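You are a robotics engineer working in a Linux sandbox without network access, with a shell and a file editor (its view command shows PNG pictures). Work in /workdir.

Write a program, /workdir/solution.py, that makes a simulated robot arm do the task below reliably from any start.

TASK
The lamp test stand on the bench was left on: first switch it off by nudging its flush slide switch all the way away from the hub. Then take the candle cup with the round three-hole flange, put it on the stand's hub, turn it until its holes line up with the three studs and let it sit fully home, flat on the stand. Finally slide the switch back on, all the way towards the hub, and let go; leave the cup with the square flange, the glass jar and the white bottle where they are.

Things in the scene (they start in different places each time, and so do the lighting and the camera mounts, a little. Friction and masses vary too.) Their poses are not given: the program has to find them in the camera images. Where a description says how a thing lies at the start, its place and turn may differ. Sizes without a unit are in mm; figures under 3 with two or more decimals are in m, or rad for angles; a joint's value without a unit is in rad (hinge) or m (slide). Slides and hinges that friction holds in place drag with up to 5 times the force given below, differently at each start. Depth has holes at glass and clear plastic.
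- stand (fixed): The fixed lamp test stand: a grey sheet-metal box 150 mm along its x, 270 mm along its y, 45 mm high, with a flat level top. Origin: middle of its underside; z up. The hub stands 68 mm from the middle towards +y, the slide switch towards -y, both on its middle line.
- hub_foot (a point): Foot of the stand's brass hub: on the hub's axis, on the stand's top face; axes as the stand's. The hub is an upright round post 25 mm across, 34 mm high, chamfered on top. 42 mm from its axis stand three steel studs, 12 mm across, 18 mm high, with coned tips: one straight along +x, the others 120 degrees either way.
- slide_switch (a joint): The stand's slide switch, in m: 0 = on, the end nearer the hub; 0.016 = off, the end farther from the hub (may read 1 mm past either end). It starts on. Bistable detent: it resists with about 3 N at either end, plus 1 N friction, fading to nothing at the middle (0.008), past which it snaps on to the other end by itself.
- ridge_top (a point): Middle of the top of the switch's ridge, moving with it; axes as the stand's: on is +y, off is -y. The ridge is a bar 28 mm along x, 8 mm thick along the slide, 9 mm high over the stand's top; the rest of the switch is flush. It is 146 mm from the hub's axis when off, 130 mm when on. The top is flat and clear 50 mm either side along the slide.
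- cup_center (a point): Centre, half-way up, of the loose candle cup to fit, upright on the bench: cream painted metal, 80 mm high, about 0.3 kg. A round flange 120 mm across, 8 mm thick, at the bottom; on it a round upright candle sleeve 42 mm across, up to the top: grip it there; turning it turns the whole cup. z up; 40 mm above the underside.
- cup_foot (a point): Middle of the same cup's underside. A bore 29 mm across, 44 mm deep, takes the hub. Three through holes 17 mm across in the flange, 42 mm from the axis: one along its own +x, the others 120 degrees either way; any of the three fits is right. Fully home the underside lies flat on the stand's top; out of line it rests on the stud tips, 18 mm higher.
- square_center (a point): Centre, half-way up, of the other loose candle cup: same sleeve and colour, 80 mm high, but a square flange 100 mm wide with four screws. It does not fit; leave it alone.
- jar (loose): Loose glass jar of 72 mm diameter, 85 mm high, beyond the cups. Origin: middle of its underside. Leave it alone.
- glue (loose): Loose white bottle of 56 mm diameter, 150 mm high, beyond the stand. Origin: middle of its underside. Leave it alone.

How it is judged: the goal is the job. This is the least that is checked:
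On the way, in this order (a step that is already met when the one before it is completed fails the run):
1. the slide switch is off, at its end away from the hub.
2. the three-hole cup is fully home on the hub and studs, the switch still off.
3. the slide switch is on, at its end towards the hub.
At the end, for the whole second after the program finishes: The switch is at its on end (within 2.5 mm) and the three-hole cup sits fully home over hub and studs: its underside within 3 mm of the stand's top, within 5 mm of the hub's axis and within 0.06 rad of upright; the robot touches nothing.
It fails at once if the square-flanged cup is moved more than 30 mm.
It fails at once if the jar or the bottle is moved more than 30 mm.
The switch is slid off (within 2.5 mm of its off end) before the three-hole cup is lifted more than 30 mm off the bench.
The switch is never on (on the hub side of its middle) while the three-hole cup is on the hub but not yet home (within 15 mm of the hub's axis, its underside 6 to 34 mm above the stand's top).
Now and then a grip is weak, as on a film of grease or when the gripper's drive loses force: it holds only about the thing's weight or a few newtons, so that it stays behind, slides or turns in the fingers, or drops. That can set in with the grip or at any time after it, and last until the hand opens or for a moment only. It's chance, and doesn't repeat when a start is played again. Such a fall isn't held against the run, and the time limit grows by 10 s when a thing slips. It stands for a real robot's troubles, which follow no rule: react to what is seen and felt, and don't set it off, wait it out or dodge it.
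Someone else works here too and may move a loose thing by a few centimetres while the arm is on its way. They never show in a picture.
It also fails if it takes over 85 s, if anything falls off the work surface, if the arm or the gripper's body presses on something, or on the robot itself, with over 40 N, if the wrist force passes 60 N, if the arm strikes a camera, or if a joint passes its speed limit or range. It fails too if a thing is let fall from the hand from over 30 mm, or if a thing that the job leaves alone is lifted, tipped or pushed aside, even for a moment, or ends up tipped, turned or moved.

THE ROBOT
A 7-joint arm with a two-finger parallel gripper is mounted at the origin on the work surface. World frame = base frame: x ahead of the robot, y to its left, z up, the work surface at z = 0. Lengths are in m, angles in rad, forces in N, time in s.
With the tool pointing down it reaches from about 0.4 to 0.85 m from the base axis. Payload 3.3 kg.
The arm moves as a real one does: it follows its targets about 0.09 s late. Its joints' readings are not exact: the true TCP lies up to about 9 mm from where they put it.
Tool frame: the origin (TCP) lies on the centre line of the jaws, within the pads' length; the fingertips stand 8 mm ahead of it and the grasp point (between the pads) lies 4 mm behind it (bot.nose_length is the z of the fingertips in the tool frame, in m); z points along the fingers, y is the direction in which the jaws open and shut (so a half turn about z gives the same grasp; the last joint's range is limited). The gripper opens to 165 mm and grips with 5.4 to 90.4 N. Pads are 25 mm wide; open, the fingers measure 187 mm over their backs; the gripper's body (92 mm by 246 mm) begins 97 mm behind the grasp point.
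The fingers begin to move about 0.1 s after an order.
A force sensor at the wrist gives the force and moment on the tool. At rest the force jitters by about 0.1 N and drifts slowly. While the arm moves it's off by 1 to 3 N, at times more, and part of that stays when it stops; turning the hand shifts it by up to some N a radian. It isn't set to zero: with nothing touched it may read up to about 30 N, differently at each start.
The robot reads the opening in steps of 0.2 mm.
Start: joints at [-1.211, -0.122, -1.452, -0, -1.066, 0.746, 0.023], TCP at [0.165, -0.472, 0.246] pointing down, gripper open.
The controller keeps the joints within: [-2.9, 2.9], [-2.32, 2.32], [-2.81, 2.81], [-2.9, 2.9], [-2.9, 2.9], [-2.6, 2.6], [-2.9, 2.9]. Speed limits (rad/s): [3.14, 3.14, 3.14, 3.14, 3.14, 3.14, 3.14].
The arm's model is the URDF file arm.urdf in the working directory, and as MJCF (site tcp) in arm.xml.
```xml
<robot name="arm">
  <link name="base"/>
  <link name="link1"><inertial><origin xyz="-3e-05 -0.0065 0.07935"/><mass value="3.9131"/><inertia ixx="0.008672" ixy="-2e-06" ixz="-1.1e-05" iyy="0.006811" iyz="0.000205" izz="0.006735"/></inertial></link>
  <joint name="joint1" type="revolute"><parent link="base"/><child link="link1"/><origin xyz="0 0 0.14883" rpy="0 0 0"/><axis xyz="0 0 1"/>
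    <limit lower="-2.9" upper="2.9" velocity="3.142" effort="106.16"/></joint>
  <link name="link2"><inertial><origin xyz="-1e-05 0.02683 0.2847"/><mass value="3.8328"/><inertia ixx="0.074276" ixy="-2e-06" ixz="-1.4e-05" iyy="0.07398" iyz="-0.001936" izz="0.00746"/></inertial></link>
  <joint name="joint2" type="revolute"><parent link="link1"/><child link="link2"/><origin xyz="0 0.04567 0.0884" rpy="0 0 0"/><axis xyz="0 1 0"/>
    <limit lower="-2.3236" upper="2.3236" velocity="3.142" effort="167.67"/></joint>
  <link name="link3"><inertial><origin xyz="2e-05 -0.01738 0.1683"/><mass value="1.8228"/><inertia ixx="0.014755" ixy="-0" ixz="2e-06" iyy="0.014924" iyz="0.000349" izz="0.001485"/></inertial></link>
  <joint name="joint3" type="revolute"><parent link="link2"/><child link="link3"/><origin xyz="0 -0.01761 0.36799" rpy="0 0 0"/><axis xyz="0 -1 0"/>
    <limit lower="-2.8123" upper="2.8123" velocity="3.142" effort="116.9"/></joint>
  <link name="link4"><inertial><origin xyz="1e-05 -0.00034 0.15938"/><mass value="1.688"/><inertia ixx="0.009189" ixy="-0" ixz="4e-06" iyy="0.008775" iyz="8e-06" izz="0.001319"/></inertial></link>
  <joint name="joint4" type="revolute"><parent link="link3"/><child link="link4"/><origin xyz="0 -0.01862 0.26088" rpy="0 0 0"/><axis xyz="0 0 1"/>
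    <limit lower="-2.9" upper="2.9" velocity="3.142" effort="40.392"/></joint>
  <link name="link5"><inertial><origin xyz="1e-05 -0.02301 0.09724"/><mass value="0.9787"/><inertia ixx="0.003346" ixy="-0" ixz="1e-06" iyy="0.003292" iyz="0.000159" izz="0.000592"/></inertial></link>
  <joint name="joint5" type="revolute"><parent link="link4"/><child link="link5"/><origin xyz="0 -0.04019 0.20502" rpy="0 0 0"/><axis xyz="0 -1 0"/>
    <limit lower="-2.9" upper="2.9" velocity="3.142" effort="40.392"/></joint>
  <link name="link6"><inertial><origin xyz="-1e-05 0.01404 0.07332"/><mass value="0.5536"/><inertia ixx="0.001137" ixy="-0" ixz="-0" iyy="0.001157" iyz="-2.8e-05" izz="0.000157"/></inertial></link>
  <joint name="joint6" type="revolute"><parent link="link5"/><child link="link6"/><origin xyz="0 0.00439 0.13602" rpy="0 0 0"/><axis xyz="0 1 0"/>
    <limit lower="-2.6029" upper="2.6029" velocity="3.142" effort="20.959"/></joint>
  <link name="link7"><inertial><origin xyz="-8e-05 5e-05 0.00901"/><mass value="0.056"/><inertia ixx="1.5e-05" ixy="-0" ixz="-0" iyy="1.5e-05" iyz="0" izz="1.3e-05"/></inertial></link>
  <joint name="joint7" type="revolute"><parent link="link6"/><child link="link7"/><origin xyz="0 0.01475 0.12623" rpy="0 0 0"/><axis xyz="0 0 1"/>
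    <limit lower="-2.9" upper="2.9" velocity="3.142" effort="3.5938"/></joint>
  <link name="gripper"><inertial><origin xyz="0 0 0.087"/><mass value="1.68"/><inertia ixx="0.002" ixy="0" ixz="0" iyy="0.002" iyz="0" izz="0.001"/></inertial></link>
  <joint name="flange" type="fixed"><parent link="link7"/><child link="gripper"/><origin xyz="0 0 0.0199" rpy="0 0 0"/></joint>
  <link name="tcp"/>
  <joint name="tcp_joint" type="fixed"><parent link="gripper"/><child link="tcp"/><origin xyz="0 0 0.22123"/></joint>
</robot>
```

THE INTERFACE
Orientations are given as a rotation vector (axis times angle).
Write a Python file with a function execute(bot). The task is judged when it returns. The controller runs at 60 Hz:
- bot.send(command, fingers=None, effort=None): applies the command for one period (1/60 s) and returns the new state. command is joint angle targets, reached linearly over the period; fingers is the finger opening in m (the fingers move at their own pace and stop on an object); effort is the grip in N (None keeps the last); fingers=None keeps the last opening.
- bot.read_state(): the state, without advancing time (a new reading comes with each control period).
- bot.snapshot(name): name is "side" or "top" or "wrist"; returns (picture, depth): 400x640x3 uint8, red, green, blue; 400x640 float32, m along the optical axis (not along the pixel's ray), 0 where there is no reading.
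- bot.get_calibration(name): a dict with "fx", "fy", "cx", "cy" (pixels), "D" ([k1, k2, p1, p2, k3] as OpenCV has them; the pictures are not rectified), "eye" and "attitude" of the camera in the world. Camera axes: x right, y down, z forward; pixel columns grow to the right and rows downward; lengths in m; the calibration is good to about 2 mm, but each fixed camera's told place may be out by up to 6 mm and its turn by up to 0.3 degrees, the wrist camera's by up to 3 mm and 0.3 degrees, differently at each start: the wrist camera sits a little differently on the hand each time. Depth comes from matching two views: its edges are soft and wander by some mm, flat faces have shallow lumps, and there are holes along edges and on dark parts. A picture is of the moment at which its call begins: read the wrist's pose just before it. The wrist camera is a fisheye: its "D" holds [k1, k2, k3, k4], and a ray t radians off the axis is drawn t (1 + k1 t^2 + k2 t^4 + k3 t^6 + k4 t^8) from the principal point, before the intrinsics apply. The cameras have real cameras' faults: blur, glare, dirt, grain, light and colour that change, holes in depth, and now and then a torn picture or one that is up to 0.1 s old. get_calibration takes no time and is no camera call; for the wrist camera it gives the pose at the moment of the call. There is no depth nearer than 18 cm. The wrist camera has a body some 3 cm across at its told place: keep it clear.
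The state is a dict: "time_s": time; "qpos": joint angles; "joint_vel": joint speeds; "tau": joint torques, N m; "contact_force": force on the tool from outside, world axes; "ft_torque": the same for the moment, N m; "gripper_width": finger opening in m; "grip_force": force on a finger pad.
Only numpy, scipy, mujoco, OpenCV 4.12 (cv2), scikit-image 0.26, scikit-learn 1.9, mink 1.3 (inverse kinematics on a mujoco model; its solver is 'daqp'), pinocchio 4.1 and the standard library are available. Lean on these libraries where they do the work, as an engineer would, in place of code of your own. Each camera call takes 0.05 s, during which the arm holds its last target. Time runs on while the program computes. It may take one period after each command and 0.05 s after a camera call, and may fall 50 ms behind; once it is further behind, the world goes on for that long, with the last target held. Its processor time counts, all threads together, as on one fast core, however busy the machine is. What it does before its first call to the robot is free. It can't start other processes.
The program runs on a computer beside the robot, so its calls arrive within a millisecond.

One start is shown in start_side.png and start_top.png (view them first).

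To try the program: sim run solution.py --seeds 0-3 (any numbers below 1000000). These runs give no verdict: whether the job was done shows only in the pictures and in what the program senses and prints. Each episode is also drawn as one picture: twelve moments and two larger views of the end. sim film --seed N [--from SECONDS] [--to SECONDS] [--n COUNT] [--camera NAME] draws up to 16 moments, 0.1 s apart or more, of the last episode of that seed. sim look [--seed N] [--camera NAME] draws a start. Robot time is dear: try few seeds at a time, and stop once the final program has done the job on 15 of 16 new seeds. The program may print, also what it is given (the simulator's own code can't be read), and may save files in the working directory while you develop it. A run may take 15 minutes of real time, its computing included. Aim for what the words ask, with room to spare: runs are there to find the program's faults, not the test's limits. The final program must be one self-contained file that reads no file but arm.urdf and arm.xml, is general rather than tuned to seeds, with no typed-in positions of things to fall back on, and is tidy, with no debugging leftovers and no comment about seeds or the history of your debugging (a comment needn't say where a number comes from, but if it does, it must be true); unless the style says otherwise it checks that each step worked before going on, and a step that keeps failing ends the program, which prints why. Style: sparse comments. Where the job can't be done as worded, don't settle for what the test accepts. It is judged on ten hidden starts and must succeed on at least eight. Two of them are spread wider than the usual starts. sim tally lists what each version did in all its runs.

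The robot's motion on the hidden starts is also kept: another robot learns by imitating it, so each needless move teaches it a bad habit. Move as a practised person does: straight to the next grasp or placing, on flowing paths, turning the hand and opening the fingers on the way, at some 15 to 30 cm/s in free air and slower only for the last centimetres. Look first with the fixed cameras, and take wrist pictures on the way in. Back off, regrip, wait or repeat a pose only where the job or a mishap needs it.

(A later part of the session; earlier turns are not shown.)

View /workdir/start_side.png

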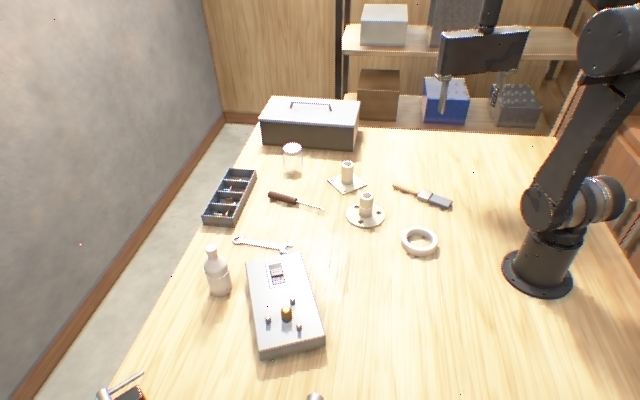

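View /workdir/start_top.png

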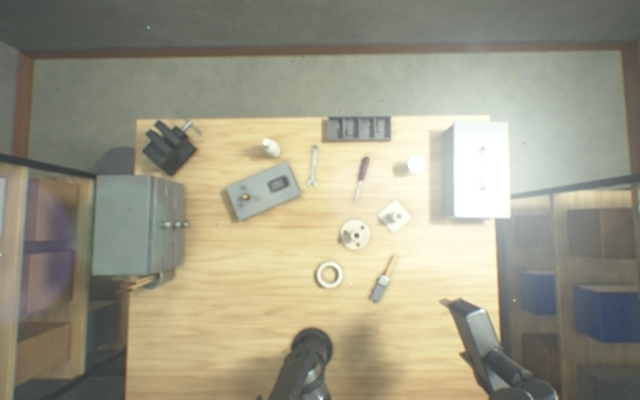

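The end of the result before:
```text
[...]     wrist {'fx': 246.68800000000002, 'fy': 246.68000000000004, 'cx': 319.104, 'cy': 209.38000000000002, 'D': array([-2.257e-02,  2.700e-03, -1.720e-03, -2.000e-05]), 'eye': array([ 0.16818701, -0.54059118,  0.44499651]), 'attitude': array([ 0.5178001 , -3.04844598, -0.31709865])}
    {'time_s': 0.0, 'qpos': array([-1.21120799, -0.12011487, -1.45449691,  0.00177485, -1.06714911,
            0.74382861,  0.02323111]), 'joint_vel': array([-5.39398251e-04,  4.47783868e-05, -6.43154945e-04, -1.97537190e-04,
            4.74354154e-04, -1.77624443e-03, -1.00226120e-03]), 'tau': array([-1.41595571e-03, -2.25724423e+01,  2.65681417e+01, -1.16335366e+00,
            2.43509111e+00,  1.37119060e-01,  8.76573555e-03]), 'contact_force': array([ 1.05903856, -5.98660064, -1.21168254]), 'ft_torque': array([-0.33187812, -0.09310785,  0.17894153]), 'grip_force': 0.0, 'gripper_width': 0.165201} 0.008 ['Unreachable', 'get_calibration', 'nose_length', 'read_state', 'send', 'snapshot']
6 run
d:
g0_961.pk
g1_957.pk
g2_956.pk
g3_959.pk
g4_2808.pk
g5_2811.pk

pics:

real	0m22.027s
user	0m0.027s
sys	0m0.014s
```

```bash
cd /workdir; cat > v1.py <<'E'
import pickle,glob,cv2,numpy as np
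from scipy.spatial.transform import Rotation as R
fs=sorted(glob.glob('d/g*.pk'))
def cloud(c,d):
    h,w=d.shape; u,v=np.meshgrid(np.arange(w),np.arange(h))
    K=np.array([[c['fx'],0,c['cx']],[0,c['fy'],c['cy']],[0,0,1]])
    p=cv2.undistortPoints(np.stack([u,v],-1).reshape(-1,1,2).astype(float),K,c['D']).reshape(h,w,2)
    P=np.dstack([p,np.ones((h,w))])*d[...,None]
    return P@R.from_rotvec(c['attitude']).as_matrix().T+c['eye']
for n,sl in (('top',np.s_[100:330,150:480]),('side',np.s_[130:400,150:480])):
  rows=[]
  for f in fs:
    o=pickle.load(open(f,'rb')); c,im,d=o[n][0]
    z=cloud(c,d)[...,2]; zz=cv2.applyColorMap(np.clip((z+.01)/.1*255,0,255).astype('u1'),cv2.COLORMAP_TURBO); zz[d==0]=0
    rows.append(cv2.resize(np.hstack([im[...,::-1][sl],zz[sl]]),None,fx=1.5,fy=1.5,interpolation=cv2.INTER_CUBIC))
  cv2.imwrite(f'd/{n}.png',np.hstack([np.vstack(rows[:3]),np.vstack(rows[3:6])]))
o=pickle.load(open(fs[0],'rb')); c,im,d=o['wrist'][0]; cv2.imwrite('d/w.png',np.vstack([im[...,::-1],cv2.applyColorMap(np.clip(d/.8*255,0,255).astype('u1'),cv2.COLORMAP_TURBO)]))
E
python v1.py
```

View /workdir/d/top.png

View /workdir/d/side.png

View /workdir/d/w.png

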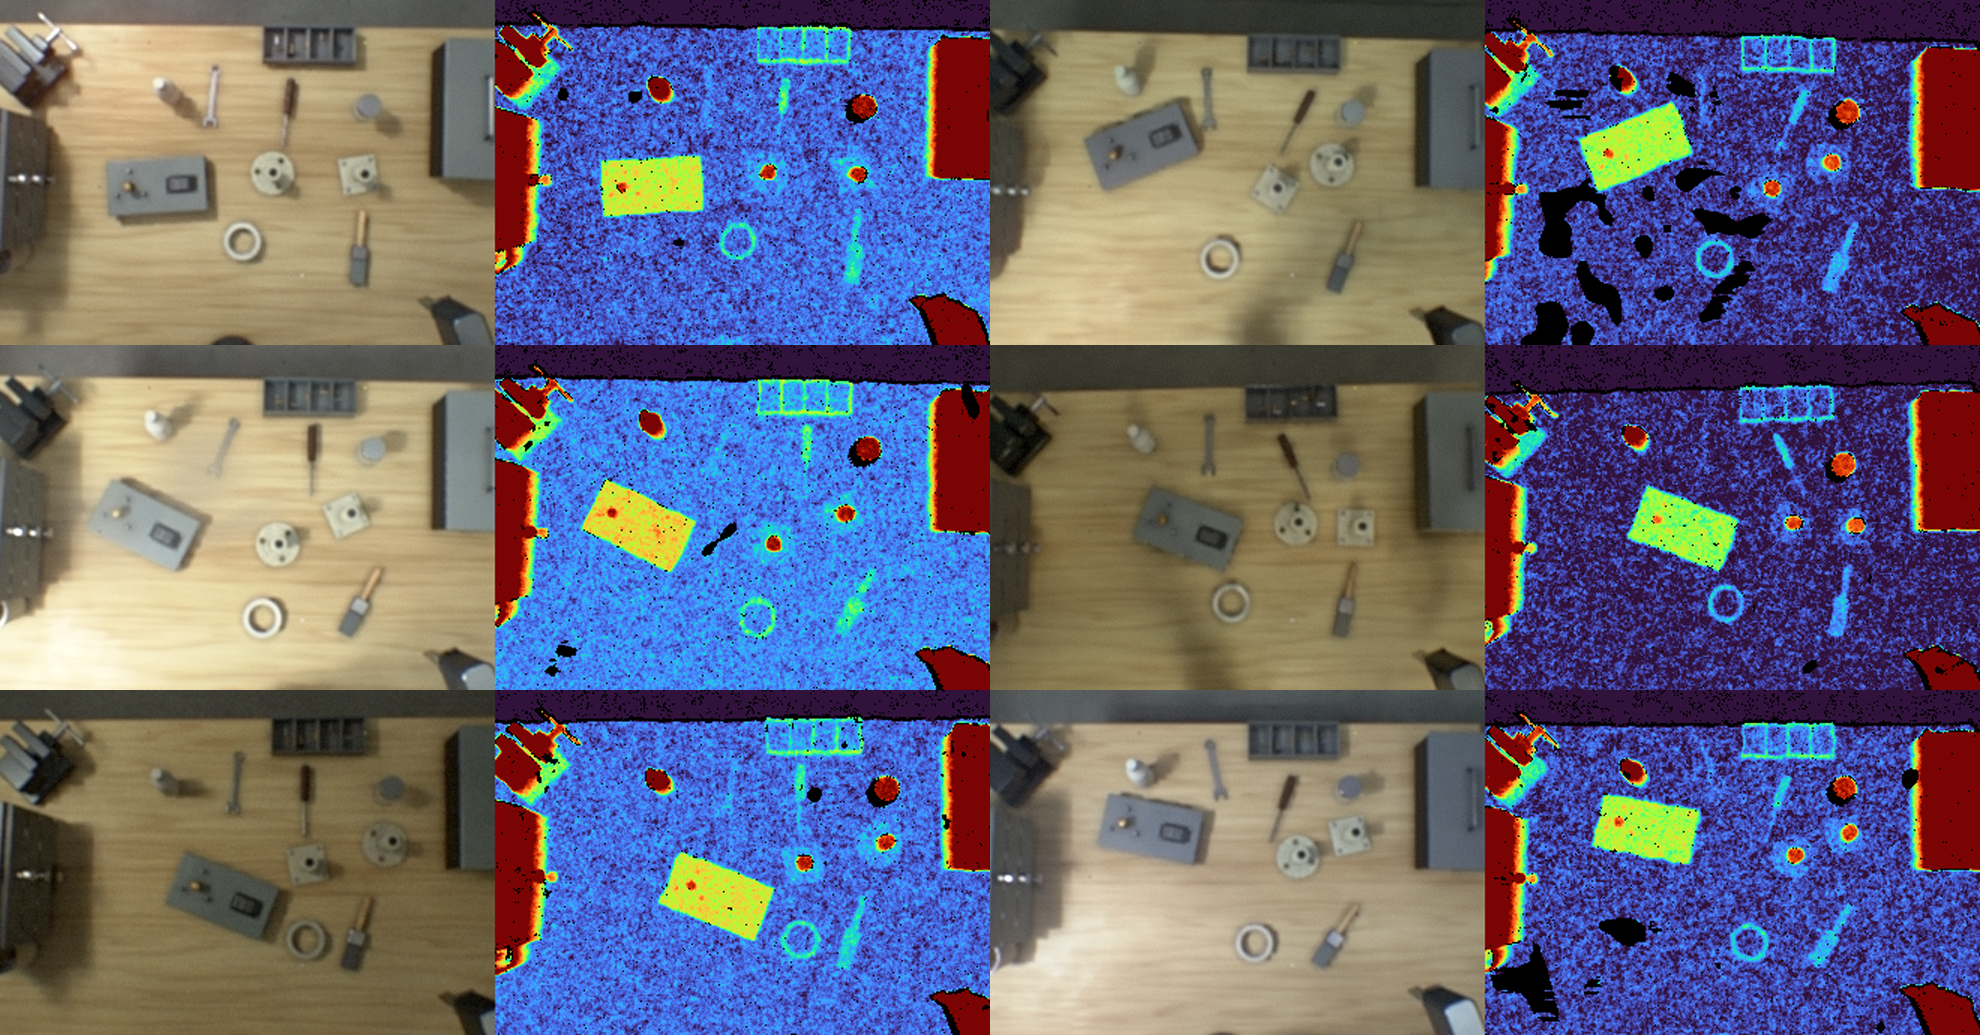

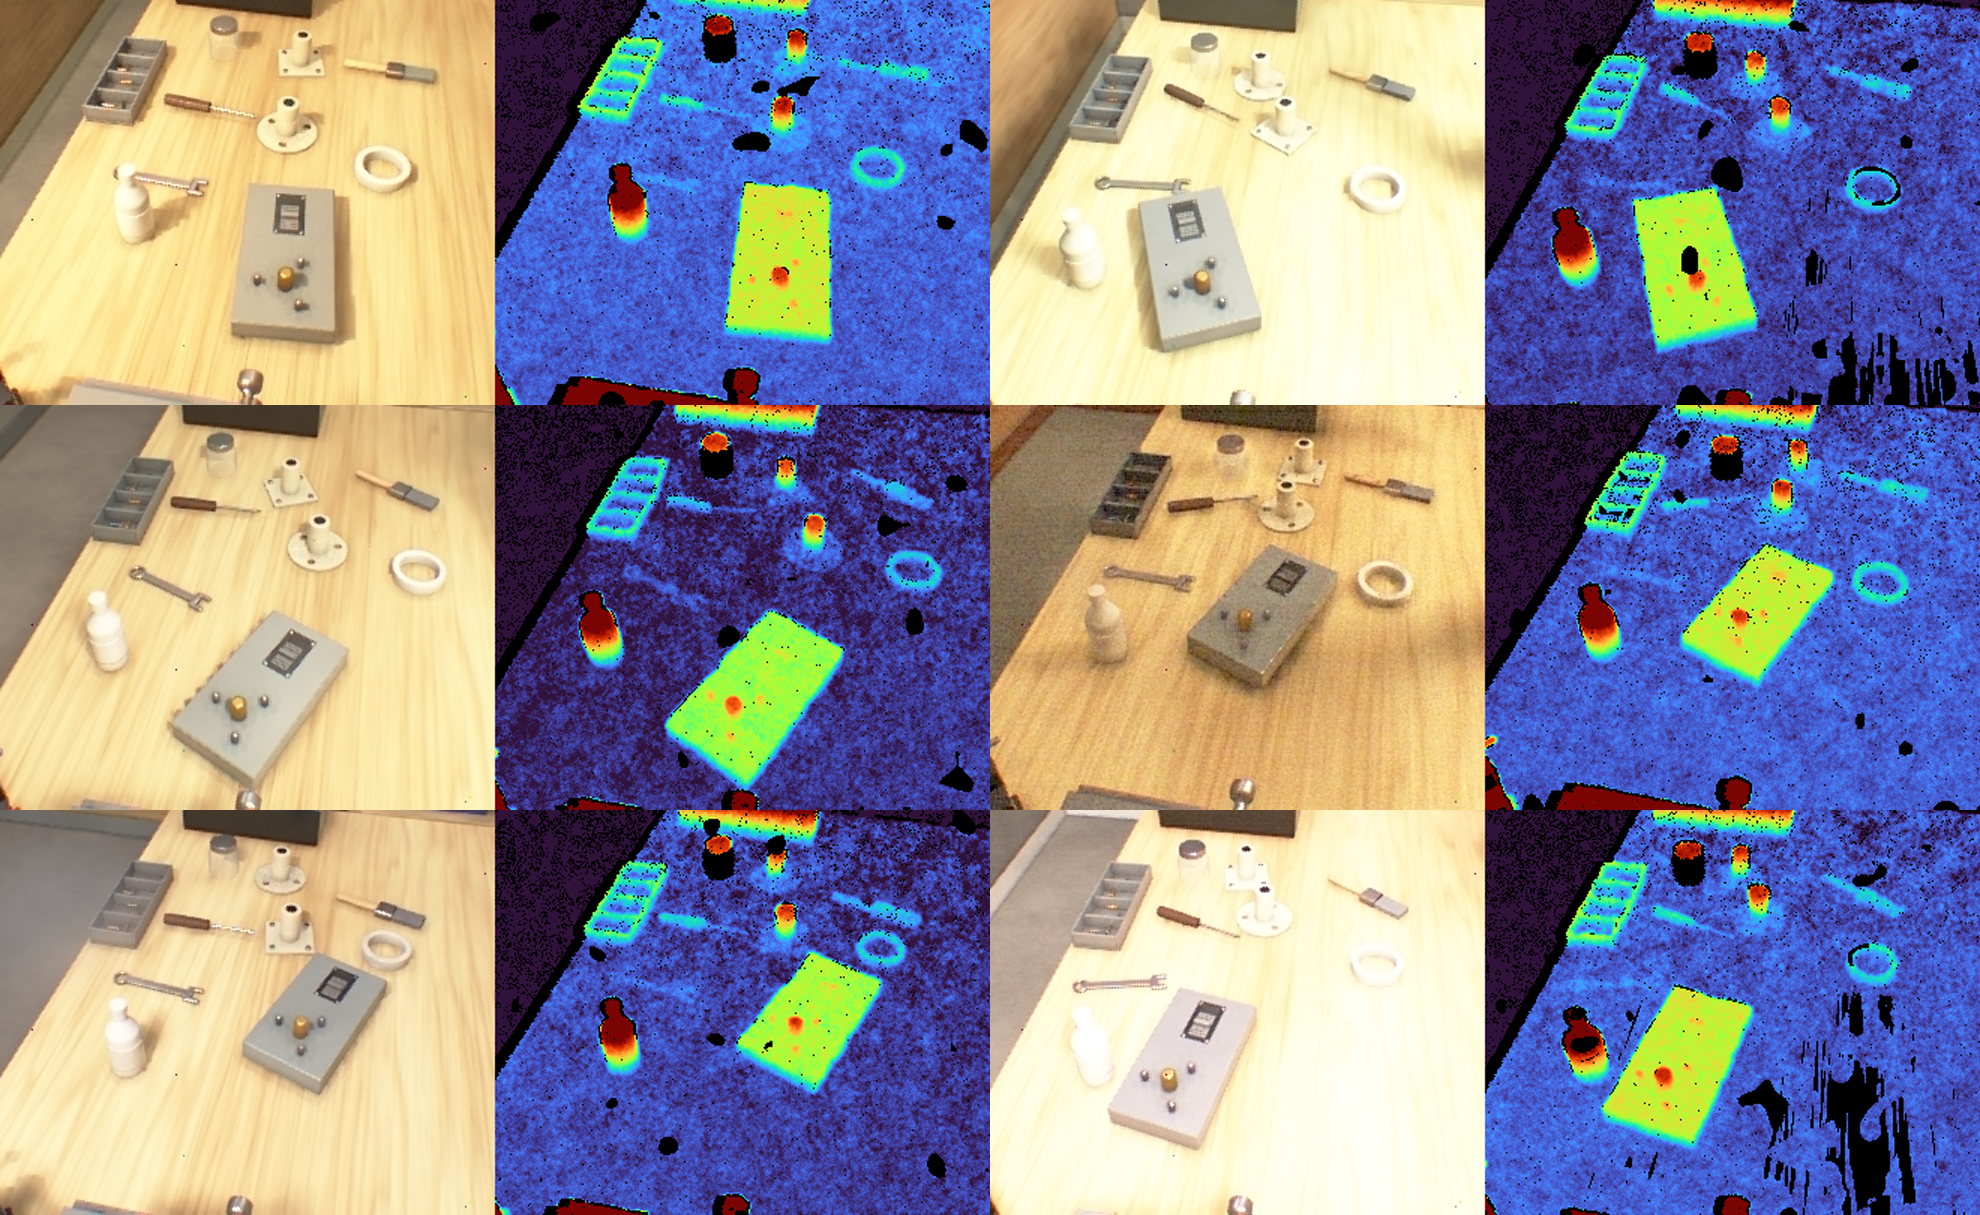

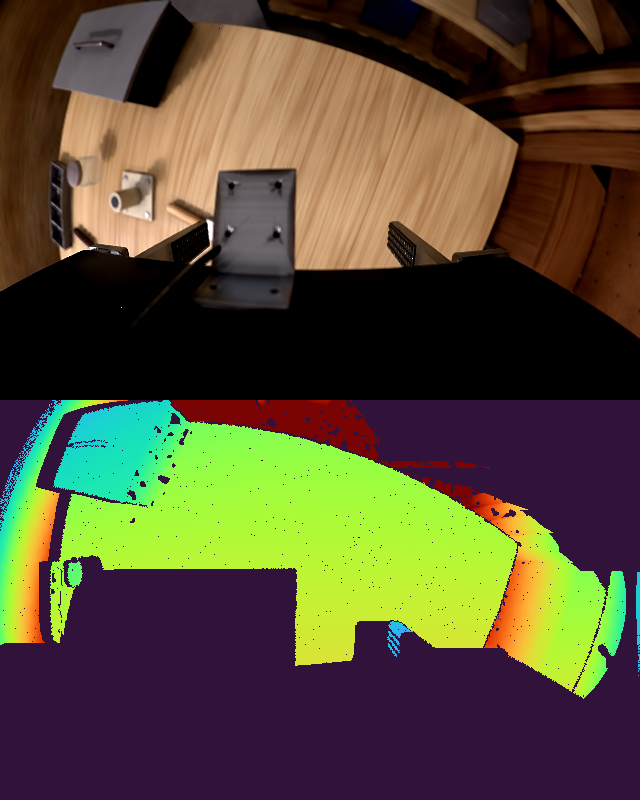

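```bash
cd /workdir; cat > v2.py <<'E'
import pickle,glob,cv2,numpy as np,mujoco
from scipy.spatial.transform import Rotation as R
np.set_printoptions(precision=4,suppress=True)
fs=sorted(glob.glob('d/g*.pk'))
m=mujoco.MjModel.from_xml_path('arm.xml');d=mujoco.MjData(m)
ims=[]
for f in fs:
    o=pickle.load(open(f,'rb')); c,im,dd=o['wrist'][0]
    d.qpos[:]=o['st']['qpos'];mujoco.mj_kinematics(m,d);p=d.site_xpos[0];T=d.site_xmat[0].reshape(3,3)
    ims.append(((im[...,::-1]/255)**.6*255).astype('u1'))
print(p,T,T.T@(c['eye']-p),T.T@R.from_rotvec(c['attitude']).as_matrix(),sep='\n')
cv2.imwrite('d/w.png',np.hstack([np.vstack(ims[:3]),np.vstack(ims[3:6])]))
E
python v2.py
```

View /workdir/d/w.png

```text
[ 0.1656 -0.4711  0.2439]
[[-0.3304  0.9438  0.0003]
 [ 0.9438  0.3304  0.0041]
 [ 0.0038  0.0016 -1.    ]]
[-0.0657 -0.0202 -0.2014]
[[ 0.0004  0.9794  0.2018]
 [-1.      0.0005 -0.0002]
 [-0.0003 -0.2018  0.9794]]
```

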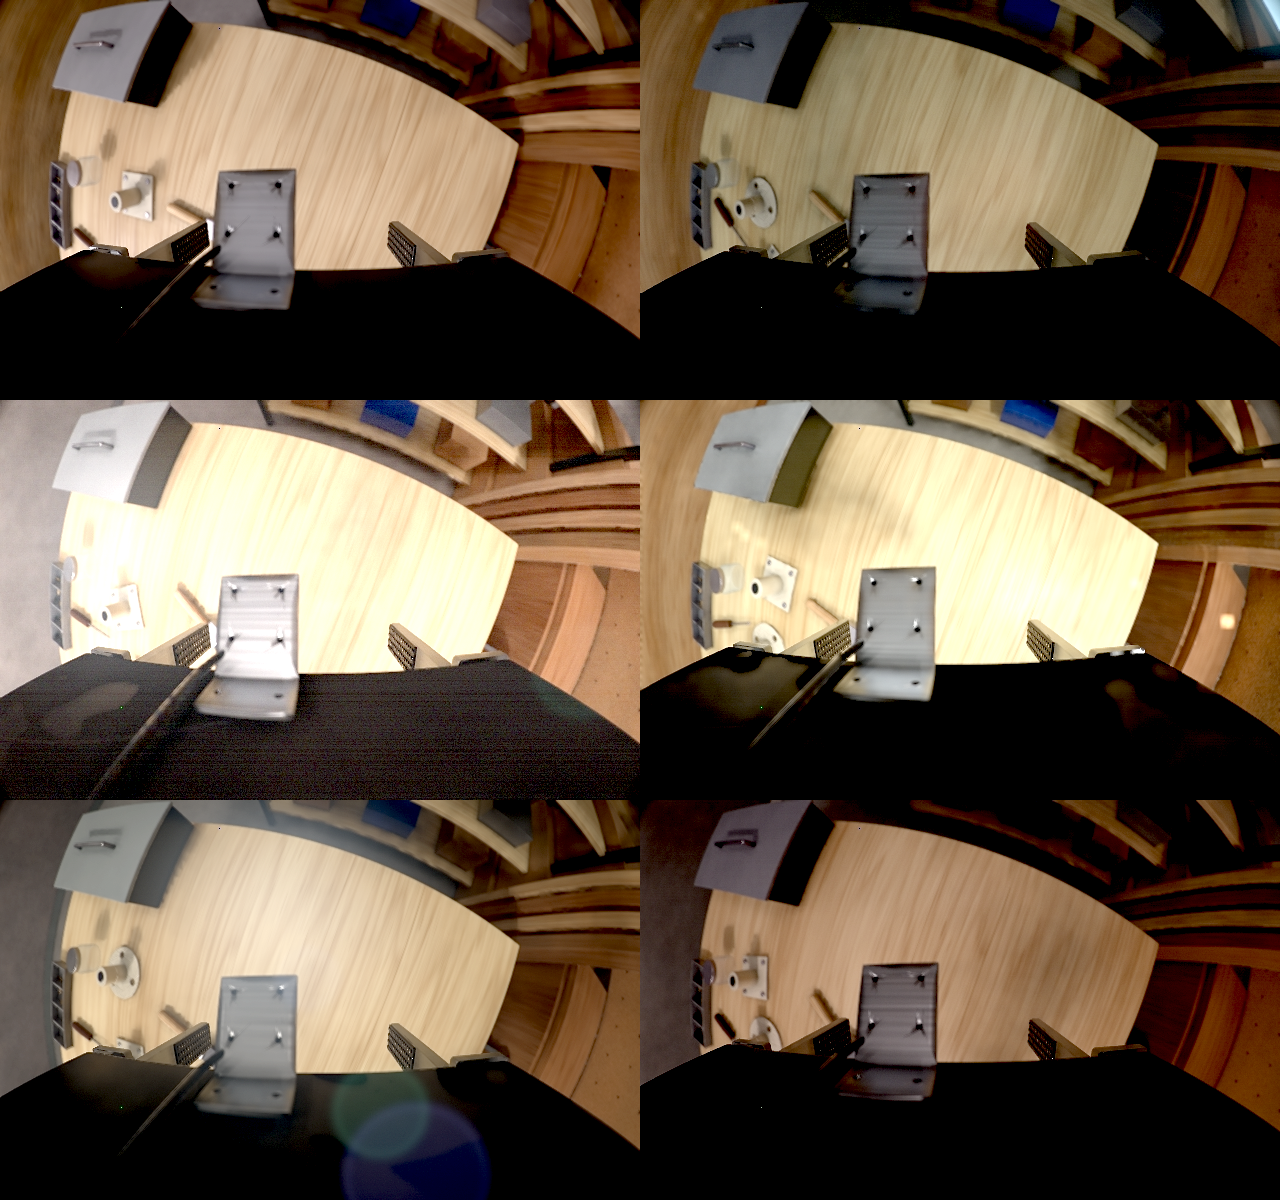

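```bash
cd /workdir; cat > p_base.py <<'E'
"""Switch the lamp stand off, fit the three-hole candle cup on its hub, switch it on again."""
import cv2
import mink
import mujoco
import numpy as np
from scipy.optimize import least_squares
from scipy.spatial.transform import Rotation

cv2.setNumThreads(1)

DT = 1 / 60
UP = np.array([0.0, 0.0, 1.0])

STAND_HALF = np.array([0.075, 0.135])
STAND_TOP = 0.045
HUB_Y, HUB_R, HUB_H = 0.068, 0.0125, 0.034
STUD_R, STUD_H, PITCH_R = 0.006, 0.018, 0.042
RIDGE_ON, RIDGE_OFF, RIDGE_HALF, RIDGE_H = -0.130, -0.146, 0.004, 0.009  # along y from the hub
CUP_H, SLEEVE_R, FLANGE_R, FLANGE_H, HOLE_R = 0.080, 0.021, 0.060, 0.008, 0.0085
THIRD = 2 * np.pi / 3


class Failure(Exception):
    pass


def wrap(angle, period=2 * np.pi):
    return (angle + period / 2) % period - period / 2


def unit(angle):
    angle = np.asarray(angle, float)
    return np.stack([np.cos(angle), np.sin(angle), np.zeros_like(angle)], -1)


def turn(angle):
    c, s = np.cos(angle), np.sin(angle)
    return np.array([[c, -s, 0], [s, c, 0], [0, 0, 1]])


def smoothstep(x):
    x = np.clip(x, 0, 1)
    return x * x * (3 - 2 * x)


# ---------------------------------------------------------------- cameras

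class View:
    """One picture with its depth and calibration."""

    def __init__(self, name, calibration, picture, depth):
        self.fisheye = name == "wrist"
        self.picture, self.depth = picture, depth
        self.focal = np.array([calibration["fx"], calibration["fy"]])
        self.centre = np.array([calibration["cx"], calibration["cy"]])
        self.K = np.array([[self.focal[0], 0, self.centre[0]], [0, self.focal[1], self.centre[1]], [0, 0, 1]])
        self.D = np.asarray(calibration["D"], float)
        self.eye = np.array(calibration["eye"], float)
        self.R = Rotation.from_rotvec(calibration["attitude"]).as_matrix()

    def project(self, points):
        local = ((points - self.eye) @ self.R).reshape(-1, 1, 3)
        flat = local[..., :2] / np.maximum(local[..., 2:], 1e-3)
        if self.fisheye:
            pixels = cv2.fisheye.distortPoints(flat, self.K, self.D)
        else:
            r2 = (flat ** 2).sum(-1, keepdims=True)
            pixels = flat * (1 + r2 * (self.D[0] + r2 * (self.D[1] + r2 * self.D[4]))) * self.focal + self.centre
        return pixels.reshape(*points.shape[:-1], 2)

    def cloud(self, step=1):
        v, u = np.nonzero(self.depth[::step, ::step])
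        v, u = v * step, u * step
        pixels = np.stack([u, v], -1).astype(float)[:, None]
        undistort = cv2.fisheye.undistortPoints if self.fisheye else cv2.undistortPoints
        rays = np.c_[undistort(pixels, self.K, self.D)[:, 0], np.ones(len(u))]
        return (rays * self.depth[v, u, None]) @ self.R.T + self.eye


def sample(image, pixels):
    grid = pixels.reshape(-1, pixels.shape[-2], 2).astype(np.float32)
    values = cv2.remap(image, grid, None, cv2.INTER_LINEAR, borderMode=cv2.BORDER_REPLICATE)
    return values.reshape(pixels.shape[:-1] + image.shape[2:])


def fit_plane(points, band):
    """Coefficients of z = a x + b y + c through the bulk of the points."""
    A = np.c_[points[:, :2], np.ones(len(points))]
    plane = np.array([0, 0, np.median(points[:, 2])])
    for width in (2 * band, band, band):
        near = np.abs(A @ plane - points[:, 2]) < width
        plane = np.linalg.lstsq(A[near], points[near, 2], rcond=None)[0]
    return plane


class HeightMap:
    """The reachable bench on a grid, from the fixed cameras' depth."""
    CELL = 0.004
    CORNER = np.array([0.16, -0.66])
    SHAPE = (200, 330)

    def __init__(self, views):
        self.clouds = []
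        for view in views:
            points = view.cloud()
            cells = np.floor((points[:, :2] - self.CORNER) / self.CELL).astype(int)
            keep = ((cells >= 0) & (cells < self.SHAPE)).all(1) & (points[:, 2] > -0.03)
            points, cells = points[keep], cells[keep]
            bench = points[points[:, 2] < 0.02][::10]
            if len(bench) < 100:
                continue
            a, b, c = fit_plane(bench, 0.008)
            heights = points[:, 2] - (a * points[:, 0] + b * points[:, 1] + c)
            self.clouds.append((np.ravel_multi_index(cells.T, self.SHAPE), heights))

    def share(self, low, high):
        """Per cell: +1 where the surface lies between the two heights, -1 where not, 0 where unseen."""
        votes, counts = np.zeros((2, np.prod(self.SHAPE)))
        for cells, heights in self.clouds:
            votes += np.bincount(cells, np.where((heights > low) & (heights < high), 1, -1), len(votes))
            counts += np.bincount(cells, minlength=len(votes))
        votes, counts = (cv2.GaussianBlur(a.reshape(self.SHAPE), (0, 0), 0.7) for a in (votes, counts))
        return (votes / (counts + 0.1)).astype(np.float32)

    def at(self, grid, points):
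        return sample(grid, ((points[..., :2] - self.CORNER) / self.CELL - 0.5)[..., ::-1])

    def place(self, cell):
        return np.r_[self.CORNER + (np.asarray(cell) + 0.5) * self.CELL, 0.0]


def locate_stand(heights, views):
    """Foot of the hub and the stand's yaw, or None."""
    level = heights.share(0.028, 0.085)
    reach = int(0.18 / heights.CELL)
    offsets = np.stack(np.mgrid[-reach:reach + 1, -reach:reach + 1], -1) * heights.CELL

    def match(grid, yaw, step):
        beyond = (np.abs(offsets[::step, ::step] @ turn(yaw)[:2, :2]) - STAND_HALF).max(-1)
        kernel = np.clip(-beyond / heights.CELL, -1, 1) * (beyond < 0.016)
        scores = cv2.filter2D(grid, -1, (kernel / np.abs(kernel).sum()).astype(np.float32),
                              borderType=cv2.BORDER_CONSTANT)
        return scores.max(), yaw, np.unravel_index(scores.argmax(), scores.shape)

    yaw = max(match(level[::3, ::3], a, 3) for a in np.radians(np.arange(-90, 90, 5)))[1]
    score, yaw, cell = max(match(level, yaw + a, 1) for a in np.radians(np.arange(-4, 5)))
    if score < 0.5:
        return None
    middle = heights.place(cell) + STAND_TOP * UP
    patch = np.array([[x, y, 0] for x in np.linspace(-0.01, 0.01, 5) for y in np.linspace(-0.01, 0.01, 5)])
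    raised = heights.share(0.057, 0.1)

    def hub_likeness(a):
        hub = middle + HUB_Y * unit(a + np.pi / 2)
        return heights.at(raised, hub + patch).mean()

    yaw = max((yaw, wrap(yaw + np.pi)), key=hub_likeness)
    return middle + HUB_Y * unit(yaw + np.pi / 2), yaw


def locate_sleeves(heights):
    """Feet of the free-standing posts of a sleeve's size, the likeliest first."""
    reach = int(0.05 / heights.CELL)
    radius = np.hypot(*np.mgrid[-reach:reach + 1, -reach:reach + 1]) * heights.CELL
    disc, ring = radius < SLEEVE_R - 0.002, (radius > 0.030) & (radius < 0.048)
    top = cv2.filter2D(heights.share(0.045, 0.098), -1, disc / disc.sum())
    around = cv2.filter2D(heights.share(-0.03, 0.03), -1, ring / ring.sum())
    scores = np.minimum(top + 0.3, around) + 0.5 * top
    feet = []
    for _ in range(4):
        cell = np.unravel_index(scores.argmax(), scores.shape)
        if scores[cell] < 0.3:
            break
        feet.append(heights.place(cell))
        print(round(float(scores[cell]),2),end=' ')
        cv2.circle(scores, (int(cell[1]), int(cell[0])), reach, -1, -1)
    return feet
E
cat > v3.py <<'E'
from p_base import *
import pickle,glob,time
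np.set_printoptions(precision=4,suppress=True)
rows=[]
for f in sorted(glob.glob('d/g*.pk')):
    o=pickle.load(open(f,'rb'))
    for k in range(2):
        t=time.time(); vs=[View(n,*o[n][k]) for n in('top','side')]
        h=HeightMap(vs); t1=time.time();s=locate_stand(h,vs);t2=time.time(); c=locate_sleeves(h)
        print(s,c,np.round([t1-t,t2-t1,time.time()-t2],3))
    g=np.stack(np.meshgrid(np.linspace(-.09,.09,180),np.linspace(.09,-.09,180),[0.008]),-1)[:,:,0]
    rows.append(np.hstack([sample(v.picture,v.project(p+g))[...,::-1] for p in c[:2]+[s[0]-.008*UP,s[0]-.008*UP-.138*unit(s[1]+np.pi/2)] for v in vs]))
cv2.imwrite('d/o.png',np.vstack(rows))
E
python v3.py
```

View /workdir/d/o.png

```text
1.26 1.15 0.73 0.65 (array([0.4853, 0.2778, 0.045 ]), np.float64(0.06981317007977318)) [array([ 0.534, -0.11 ,  0.   ]), array([ 0.53, -0.35,  0.  ]), array([ 0.706, -0.346,  0.   ]), array([0.958, 0.534, 0.   ])] [0.121 0.071 0.009]
1.26 1.17 0.75 0.67 (array([0.4853, 0.2778, 0.045 ]), np.float64(0.06981317007977318)) [array([ 0.53, -0.11,  0.  ]), array([ 0.53 , -0.354,  0.   ]), array([ 0.706, -0.346,  0.   ]), array([0.958, 0.53 , 0.   ])] [0.092 0.058 0.009]
1.23 1.22 0.77 0.62 (array([0.5547, 0.3036, 0.045 ]), np.float64(-0.4363323129985824)) [array([ 0.478, -0.122,  0.   ]), array([ 0.562, -0.314,  0.   ]), array([ 0.73, -0.35,  0.  ]), array([0.894, 0.474, 0.   ])] [0.091 0.059 0.009]
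1.27 1.24 0.77 0.64 (array([0.5547, 0.3036, 0.045 ]), np.float64(-0.4363323129985824)) [array([ 0.562, -0.31 ,  0.   ]), array([ 0.478, -0.122,  0.   ]), array([ 0.726, -0.354,  0.   ]), array([0.894, 0.474, 0.   ])] [0.085 0.059 0.009]
1.28 1.15 0.75 0.66 (array([0.4824, 0.1215, 0.045 ]), np.float64(-0.3665191429188092)) [array([ 0.542, -0.174,  0.   ]), array([ 0.598, -0.386,  0.   ]), array([ 0.726, -0.374,  0.   ]), array([0.902, 0.482, 0.   ])] [0.083 0.06  0.009]
1.27 1.16 0.74 0.67 (array([0.4824, 0.1215, 0.045 ]), np.float64(-0.3665191429188092)) [array([ 0.542, -0.174,  0.   ]), array([ 0.598, -0.39 ,  0.   ]), array([ 0.73, -0.37,  0.  ]), array([0.902, 0.478, 0.   ])] [0.08  0.061 0.009]
1.19 1.03 0.78 0.74 (array([0.5954, 0.2686, 0.045 ]), np.float64(0.4014257279586958)) [array([ 0.582, -0.314,  0.   ]), array([ 0.514, -0.154,  0.   ]), array([ 0.71 , -0.338,  0.   ]), array([0.898, 0.486, 0.   ])] [0.095 0.066 0.01 ]
1.16 1.06 0.8 0.78 (array([0.5954, 0.2686, 0.045 ]), np.float64(0.4014257279586958)) [array([ 0.582, -0.314,  0.   ]), array([ 0.514, -0.154,  0.   ]), array([ 0.71 , -0.338,  0.   ]), array([0.898, 0.482, 0.   ])] [0.089 0.065 0.01 ]
1.27 1.23 0.73 0.65 (array([0.5675, 0.153 , 0.045 ]), np.float64(-0.3839724354387525)) [array([ 0.55, -0.21,  0.  ]), array([ 0.534, -0.374,  0.   ]), array([ 0.694, -0.326,  0.   ]), array([0.894, 0.482, 0.   ])] [0.085 0.064 0.01 ]
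1.25 1.18 0.76 0.6 (array([0.5675, 0.153 , 0.045 ]), np.float64(-0.3839724354387525)) [array([ 0.55 , -0.206,  0.   ]), array([ 0.534, -0.374,  0.   ]), array([ 0.694, -0.326,  0.   ]), array([0.898, 0.482, 0.   ])] [0.08  0.06  0.009]
1.22 1.16 0.73 0.67 (array([0.655 , 0.2608, 0.045 ]), np.float64(-0.19198621771937624)) [array([ 0.562, -0.218,  0.   ]), array([ 0.626, -0.366,  0.   ]), array([ 0.742, -0.334,  0.   ]), array([0.902, 0.486, 0.   ])] [0.099 0.075 0.011]
1.28 1.17 0.76 0.63 (array([0.651 , 0.2608, 0.045 ]), np.float64(-0.19198621771937624)) [array([ 0.562, -0.218,  0.   ]), array([ 0.626, -0.366,  0.   ]), array([ 0.738, -0.338,  0.   ]), array([0.894, 0.474, 0.   ])] [0.088 0.063 0.009]
```

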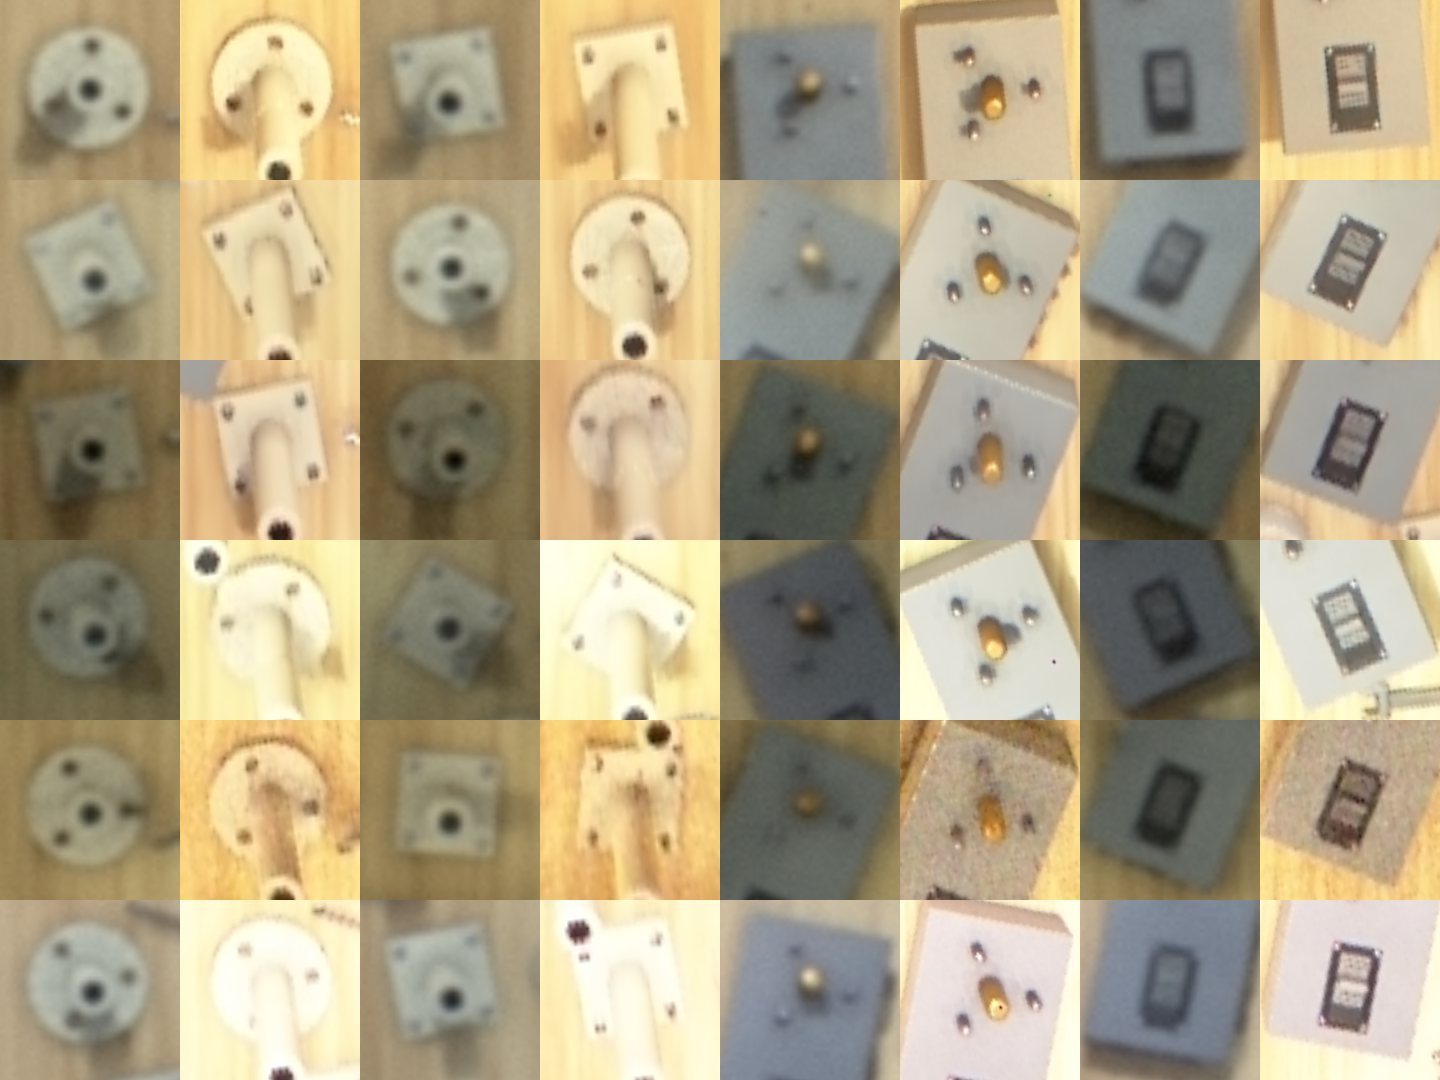

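```bash
cd /workdir; sed -i '/print(round/d' p_base.py; cat > p_vis0.py <<'E'

def plan_view(view, centre, half, cell):
    steps = np.arange(-round(half / cell), round(half / cell) + 1) * cell
    grid = centre + np.stack(np.broadcast_arrays(steps[:, None], steps[None, :], 0.0), -1)
    return np.log(sample(view.picture, view.project(grid)).astype(np.float32) + 12)

def dark(img, r, cell):
    g=cv2.GaussianBlur(img.mean(-1),(0,0),0.002/cell)
    k=2*int(1.7*r/cell)+1
    return cv2.morphologyEx(g,cv2.MORPH_BLACKHAT,cv2.getStructuringElement(cv2.MORPH_ELLIPSE,(k,k)))

def classify(view, foot):
    cell=.002;half=.09;n=45
    D=dark(plan_view(view,foot+FLANGE_H*UP,half,cell),HOLE_R,cell)
    D=np.tanh(D/.2)
    sh=np.stack(np.mgrid[-7:8,-7:8],-1).reshape(-1,2).astype(float)
    res=[]
    for cnt,r in((3,PITCH_R),(4,.054)):
        yaws=np.arange(0,2*np.pi/cnt,.06)
        p=unit(yaws[:,None]+np.arange(cnt)*2*np.pi/cnt)[...,:2]*r/cell
        v=sample(D,(n+sh[:,None,None]+p[None])[...,::-1])
        s=np.sqrt(v+1e-6).mean(-1); i,j=np.unravel_index(s.argmax(),s.shape)
        res.append((s[i,j],yaws[j],sh[i]*cell))
    return res
E
cat > p_arm.py <<'E'

# ---------------------------------------------------------------- arm

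def rounded_path(corners, radius=0.07, spacing=0.001):
    """Evenly spaced points along a polyline whose corners are rounded off."""
    corners = np.asarray(corners, float)
    t = np.linspace(0, 1, 40)[:, None]
    pieces = [corners[:1]]
    for i in range(1, len(corners) - 1):
        ends = []
        for j in (i - 1, i + 1):
            leg = corners[j] - corners[i]
            share = 1.0 if j in (0, len(corners) - 1) else 0.5
            ends.append(corners[i] + leg * min(share, radius / max(np.linalg.norm(leg), 1e-9)))
        pieces.append((1 - t) ** 2 * ends[0] + 2 * t * (1 - t) * corners[i] + t ** 2 * ends[1])
    points = np.vstack(pieces + [corners[-1:]])
    run = np.r_[0, np.cumsum(np.linalg.norm(np.diff(points, axis=0), axis=1) + 1e-9)]
    even = np.linspace(0, run[-1], max(int(run[-1] / spacing), 8) + 1)
    return even, np.stack([np.interp(even, run, axis) for axis in points.T], -1)


class Arm:
    """Tool-down motion. `heading` is the bearing of the hand's camera side (the tool's -x)."""
    SPEED, ACCELERATION, TURN_RATE = 0.28, 0.7, 1.3

    def __init__(self):
        self.model = mujoco.MjModel.from_xml_path("arm.xml")
        self.data = mujoco.MjData(self.model)
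        self.config = mink.Configuration(self.model)
        self.reach = mink.FrameTask("tcp", "site", position_cost=1.0, orientation_cost=0.5)
        self.posture = mink.PostureTask(self.model, cost=[0, 0, 0, 0, 0.004, 0.004, 0])
        self.limits = [mink.ConfigurationLimit(self.model, min_distance_from_limits=0.03),
                       mink.VelocityLimit(self.model, {f"joint{i}": 2.6 for i in range(1, 8)})]

    def connect(self, bot):
        self.bot, self.state = bot, bot.read_state()
        self.config.update(self.state["qpos"])
        self.posture.set_target(self.state["qpos"])
        self.target, self.heading = self.measured()

    @property
    def time(self):
        return self.state["time_s"]

    @property
    def force(self):
        return np.array(self.state["contact_force"])

    def measured(self):
        self.data.qpos[:] = self.state["qpos"]
        mujoco.mj_kinematics(self.model, self.data)
        side = -self.data.site_xmat[0].reshape(3, 3)[:, 0]
        return self.data.site_xpos[0].copy(), np.arctan2(side[1], side[0])

    def send(self, position=None, heading=None, fingers=None, effort=None):
        self.target = self.target if position is None else np.array(position, float)
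        self.heading = self.heading if heading is None else heading
        attitude = turn(self.heading) @ np.diag([-1.0, 1.0, -1.0])
        self.reach.set_target(mink.SE3.from_rotation_and_translation(mink.SO3.from_matrix(attitude), self.target))
        for _ in range(2):
            rates = mink.solve_ik(self.config, [self.reach, self.posture], DT / 2, "daqp", 1e-4, limits=self.limits)
            self.config.integrate_inplace(rates, DT / 2)
        self.state = self.bot.send(self.config.q, fingers=fingers, effort=effort)

    def look(self, name):
        calibration = self.bot.get_calibration(name)
        view = View(name, calibration, *self.bot.snapshot(name))
        view.tcp, view.heading = self.measured()
        view.width = self.state["gripper_width"]
        view.raw=(calibration,view.picture,view.depth,dict(self.state))
        self.state = self.bot.read_state()
        return view

    def move(self, corners, heading, end_speed=0.0, fingers=None, watch=None):
        run, points = rounded_path([self.target, *corners])
        step = run[1]
        bend = np.linalg.norm(np.gradient(np.gradient(points, step, axis=0), step, axis=0), axis=1)
        speed = np.minimum(self.SPEED, np.sqrt(1.2 / (bend + 1e-6)))
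        speed[0], speed[-1] = 0, end_speed
        gain = 2 * self.ACCELERATION * run
        speed = np.sqrt(np.minimum(np.minimum.accumulate(speed ** 2 - gain) + gain,
                                   np.minimum.accumulate((speed ** 2 + gain)[::-1])[::-1] - gain).clip(0))
        times = np.r_[0, np.cumsum(2 * step / (speed[1:] + speed[:-1]))]
        h0=self.heading; t=0
        while t<times[-1]:
            t+=DT
            p=np.array([np.interp(t,times,a) for a in points.T])
            self.send(p,h0+(heading-h0)*smoothstep(t/(times[-1]-.4)),fingers)
            if watch:
                t0=self.time
                watch(times[-1]-t)
                t+=self.time-t0
E
cat > p_proto.py <<'E'

import pickle,time
def execute(bot):
    arm=Arm(); arm.connect(bot)
    log=[];pics=[]
    s0=arm.send
    def send(*a,**k):
        s0(*a,**k); log.append(np.r_[arm.time,arm.target,arm.heading,arm.measured()[0],arm.force,arm.state['ft_torque'],arm.state['gripper_width'],arm.state['grip_force'],arm.state['qpos']])
    arm.send=send
    vs=[arm.look(n) for n in('top','side')]
    h=HeightMap(vs); hub,yaw=locate_stand(h,vs); feet=locate_sleeves(h)[:2]
    sc=[[classify(v,f) for v in vs] for f in feet]; print(sc)
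    i=np.argmax([sum(r[0][0]-r[1][0] for r in s) for s in sc]); cup=feet[i]; cy=sc[i][0][0][1]
    arm.state=bot.read_state(); print(arm.time,hub,yaw,cup,cy)
    def snap(tag): pics.append((tag,arm.look('wrist').raw))
    def watcher(tag,ts):
        ts=list(ts)
        def w(rem):
            if ts and rem<ts[0]: ts.pop(0); snap(tag)
        return w
    def guard(dirn,speed,fmax,dist):
        f0=arm.force;p0=arm.target.copy();s=0
        while s<dist:
            s+=speed*DT; arm.send(p0+s*dirn)
            if -(arm.force-f0)@dirn>fmax:break
        print('guard',arm.time,s,arm.force-f0,arm.target,arm.measured()[0])
    ey=unit(yaw+np.pi/2); H=yaw+np.pi/2
    try:
        land=hub+(RIDGE_ON+.034)*ey+.008*UP
        arm.move([land+.13*UP,land+.016*UP],H,.02,fingers=0,watch=watcher('app',[1.4,1.1,.8,.55,.3]))
        guard(-UP,.02,3,.035)
        for k in range(15): arm.send()
        arm.send(arm.measured()[0]*[0,0,1]+arm.target*[1,1,0]+.002*UP)
        for k in range(15): arm.send()
        snap('touch')
        guard(-ey,.03,14,.06)
        for k in range(15): arm.send()
        snap('off')
        g=H-np.pi/4+wrap(cy+np.pi/4-(H-np.pi/4)+.3,THIRD)-.3
        print('g',g)
        p=arm.target+.004*ey
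        arm.move([p+.1*UP,cup+.17*UP,cup+.058*UP],g,fingers=.1,watch=watcher('cup',[1.8,1.5,1.2,.9,.7,.5,.3]))
        for k in range(8): arm.send()
        snap('pre')
        for k in range(45): arm.send(fingers=0,effort=40)
        snap('grip')
        hh=g+wrap(yaw-cy-(g-(H-np.pi/4))+0,THIRD)-(g-(H-np.pi/4))*0
        hh=H-np.pi/4
        arm.move([cup+.17*UP,hub+.125*UP,hub+.104*UP],hh,watch=watcher('carry',[1.6,1.3,1.0,.8,.6,.4]))
        for k in range(8): arm.send()
        snap('above')
        guard(-UP,.02,6,.055)
        for k in range(15): arm.send()
        snap('down')
    finally:
        pickle.dump(dict(log=np.array(log),pics=pics,hub=hub,yaw=yaw,cup=cup,cy=cy,fixed=[v.raw for v in vs]),open('d/r_%d_%d.pk'%(hub[0]*1000,hub[1]*1000),'wb'))
E
cat p_base.py p_vis0.py p_arm.py p_proto.py > proto.py; sim run proto.py --seeds 6-7; ls d pics
```

```text
seed 6: ran (15.36 s, 0.14 s of it while the program computed)
  peaks (forces smoothed over 0.04 s; joint_speed as a share of its limit): {'wrist_N': 30.93, 'joint_speed': 0.31}
  printed:
    [[[(np.float32(0.5840787), np.float64(0.8999999999999999), array([-0.01, -0.01])), (np.float32(0.60679966), np.float64(1.3199999999999998), array([ 0.002, -0.014]))], [(np.float32(0.8866556), np.float64(1.26), array([-0.012,  0.01 ])), (np.float32(0.89282113), np.float64(0.06), array([0.004, 0.   ]))]], [[(np.float32(0.99484444), np.float64(1.68), array([0.   , 0.002])), (np.float32(0.8464884), np.float64(0.42), array([ 0.014, -0.004]))], [(np.float32(0.9980738), np.float64(1.68), array([0.   , 0.004])), (np.float32(0.83957064), np.float64(0.3), array([ 0.012, -0.004]))]]]
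    0.2417 [0.44628712 0.16149314 0.045     ] -0.12217304763960307 [ 0.598 -0.294  0.   ] 1.68
    guard 3.725 0.011999999999999995 [-0.45109129 -0.5701089  12.17130334] [0.43458766 0.06620871 0.057     ] [0.43466113 0.06623022 0.05866827]
    guard 5.575 0.03850000000000003 [ 1.94152483 14.47299752  0.35124556] [0.42989569 0.02799568 0.06071189] [0.43144302 0.03457113 0.06129713]
    g 0.3710030610042528
    guard 13.7583 0.037000000000000026 [-5.59986277  0.34918516  8.287322  ] [0.44628712 0.16149314 0.112     ] [0.44538926 0.1614556  0.11347979]
seed 7: ran (14.62 s, 0.22 s of it while the program computed)
  peaks (forces smoothed over 0.04 s; joint_speed as a share of its limit): {'wrist_N': 30.79, 'joint_speed': 0.4}
  printed:
    [[[(np.float32(0.6594138), np.float64(0.42), array([ 0.012, -0.014])), (np.float32(0.5918058), np.float64(0.78), array([-0.006, -0.002]))], [(np.float32(0.80198836), np.float64(0.48), array([0.   , 0.014])), (np.float32(0.88700926), np.float64(0.78), array([-0.002,  0.002]))]], [[(np.float32(0.944715), np.float64(0.78), array([-0.004,  0.   ])), (np.float32(0.79122126), np.float64(0.48), array([-0.014,  0.006]))], [(np.float32(0.85773087), np.float64(0.6599999999999999), array([-0.004,  0.004])), (np.float32(0.72799623), np.float64(0.3), array([-0.014,  0.014]))]]]
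    0.2417 [0.62645069 0.16798011 0.045     ] -0.24434609527920612 [ 0.538 -0.274  0.   ] 0.78
    guard 4.0583 0.011333333333333329 [0.42592252 0.25834028 4.93504596] [0.60322619 0.07483172 0.05766667] [0.60333752 0.07480903 0.05935518]
    guard 5.9083 0.03850000000000003 [ 3.61569497 14.03335832 -9.51775792] [0.59391219 0.03747533 0.06137558] [0.59620006 0.04526447 0.06130572]
    g -0.5289969389957472
    guard 12.9417 0.01933333333333334 [0.20211297 3.67647776 6.45764643] [0.62645069 0.16798011 0.12966667] [0.62805834 0.16983087 0.13257378]
seed 6 drawn, picture: /workdir/pics/film_8_6.png
seed 7 drawn, picture: /workdir/pics/film_8_7.png
2 run
d:
g0_961.pk
g1_957.pk
g2_956.pk
g3_959.pk
g4_2808.pk
g5_2811.pk
o.png
r_446_161.pk
r_626_167.pk
side.png
top.png
w.png

pics:
film_8_6.png
film_8_7.png
```

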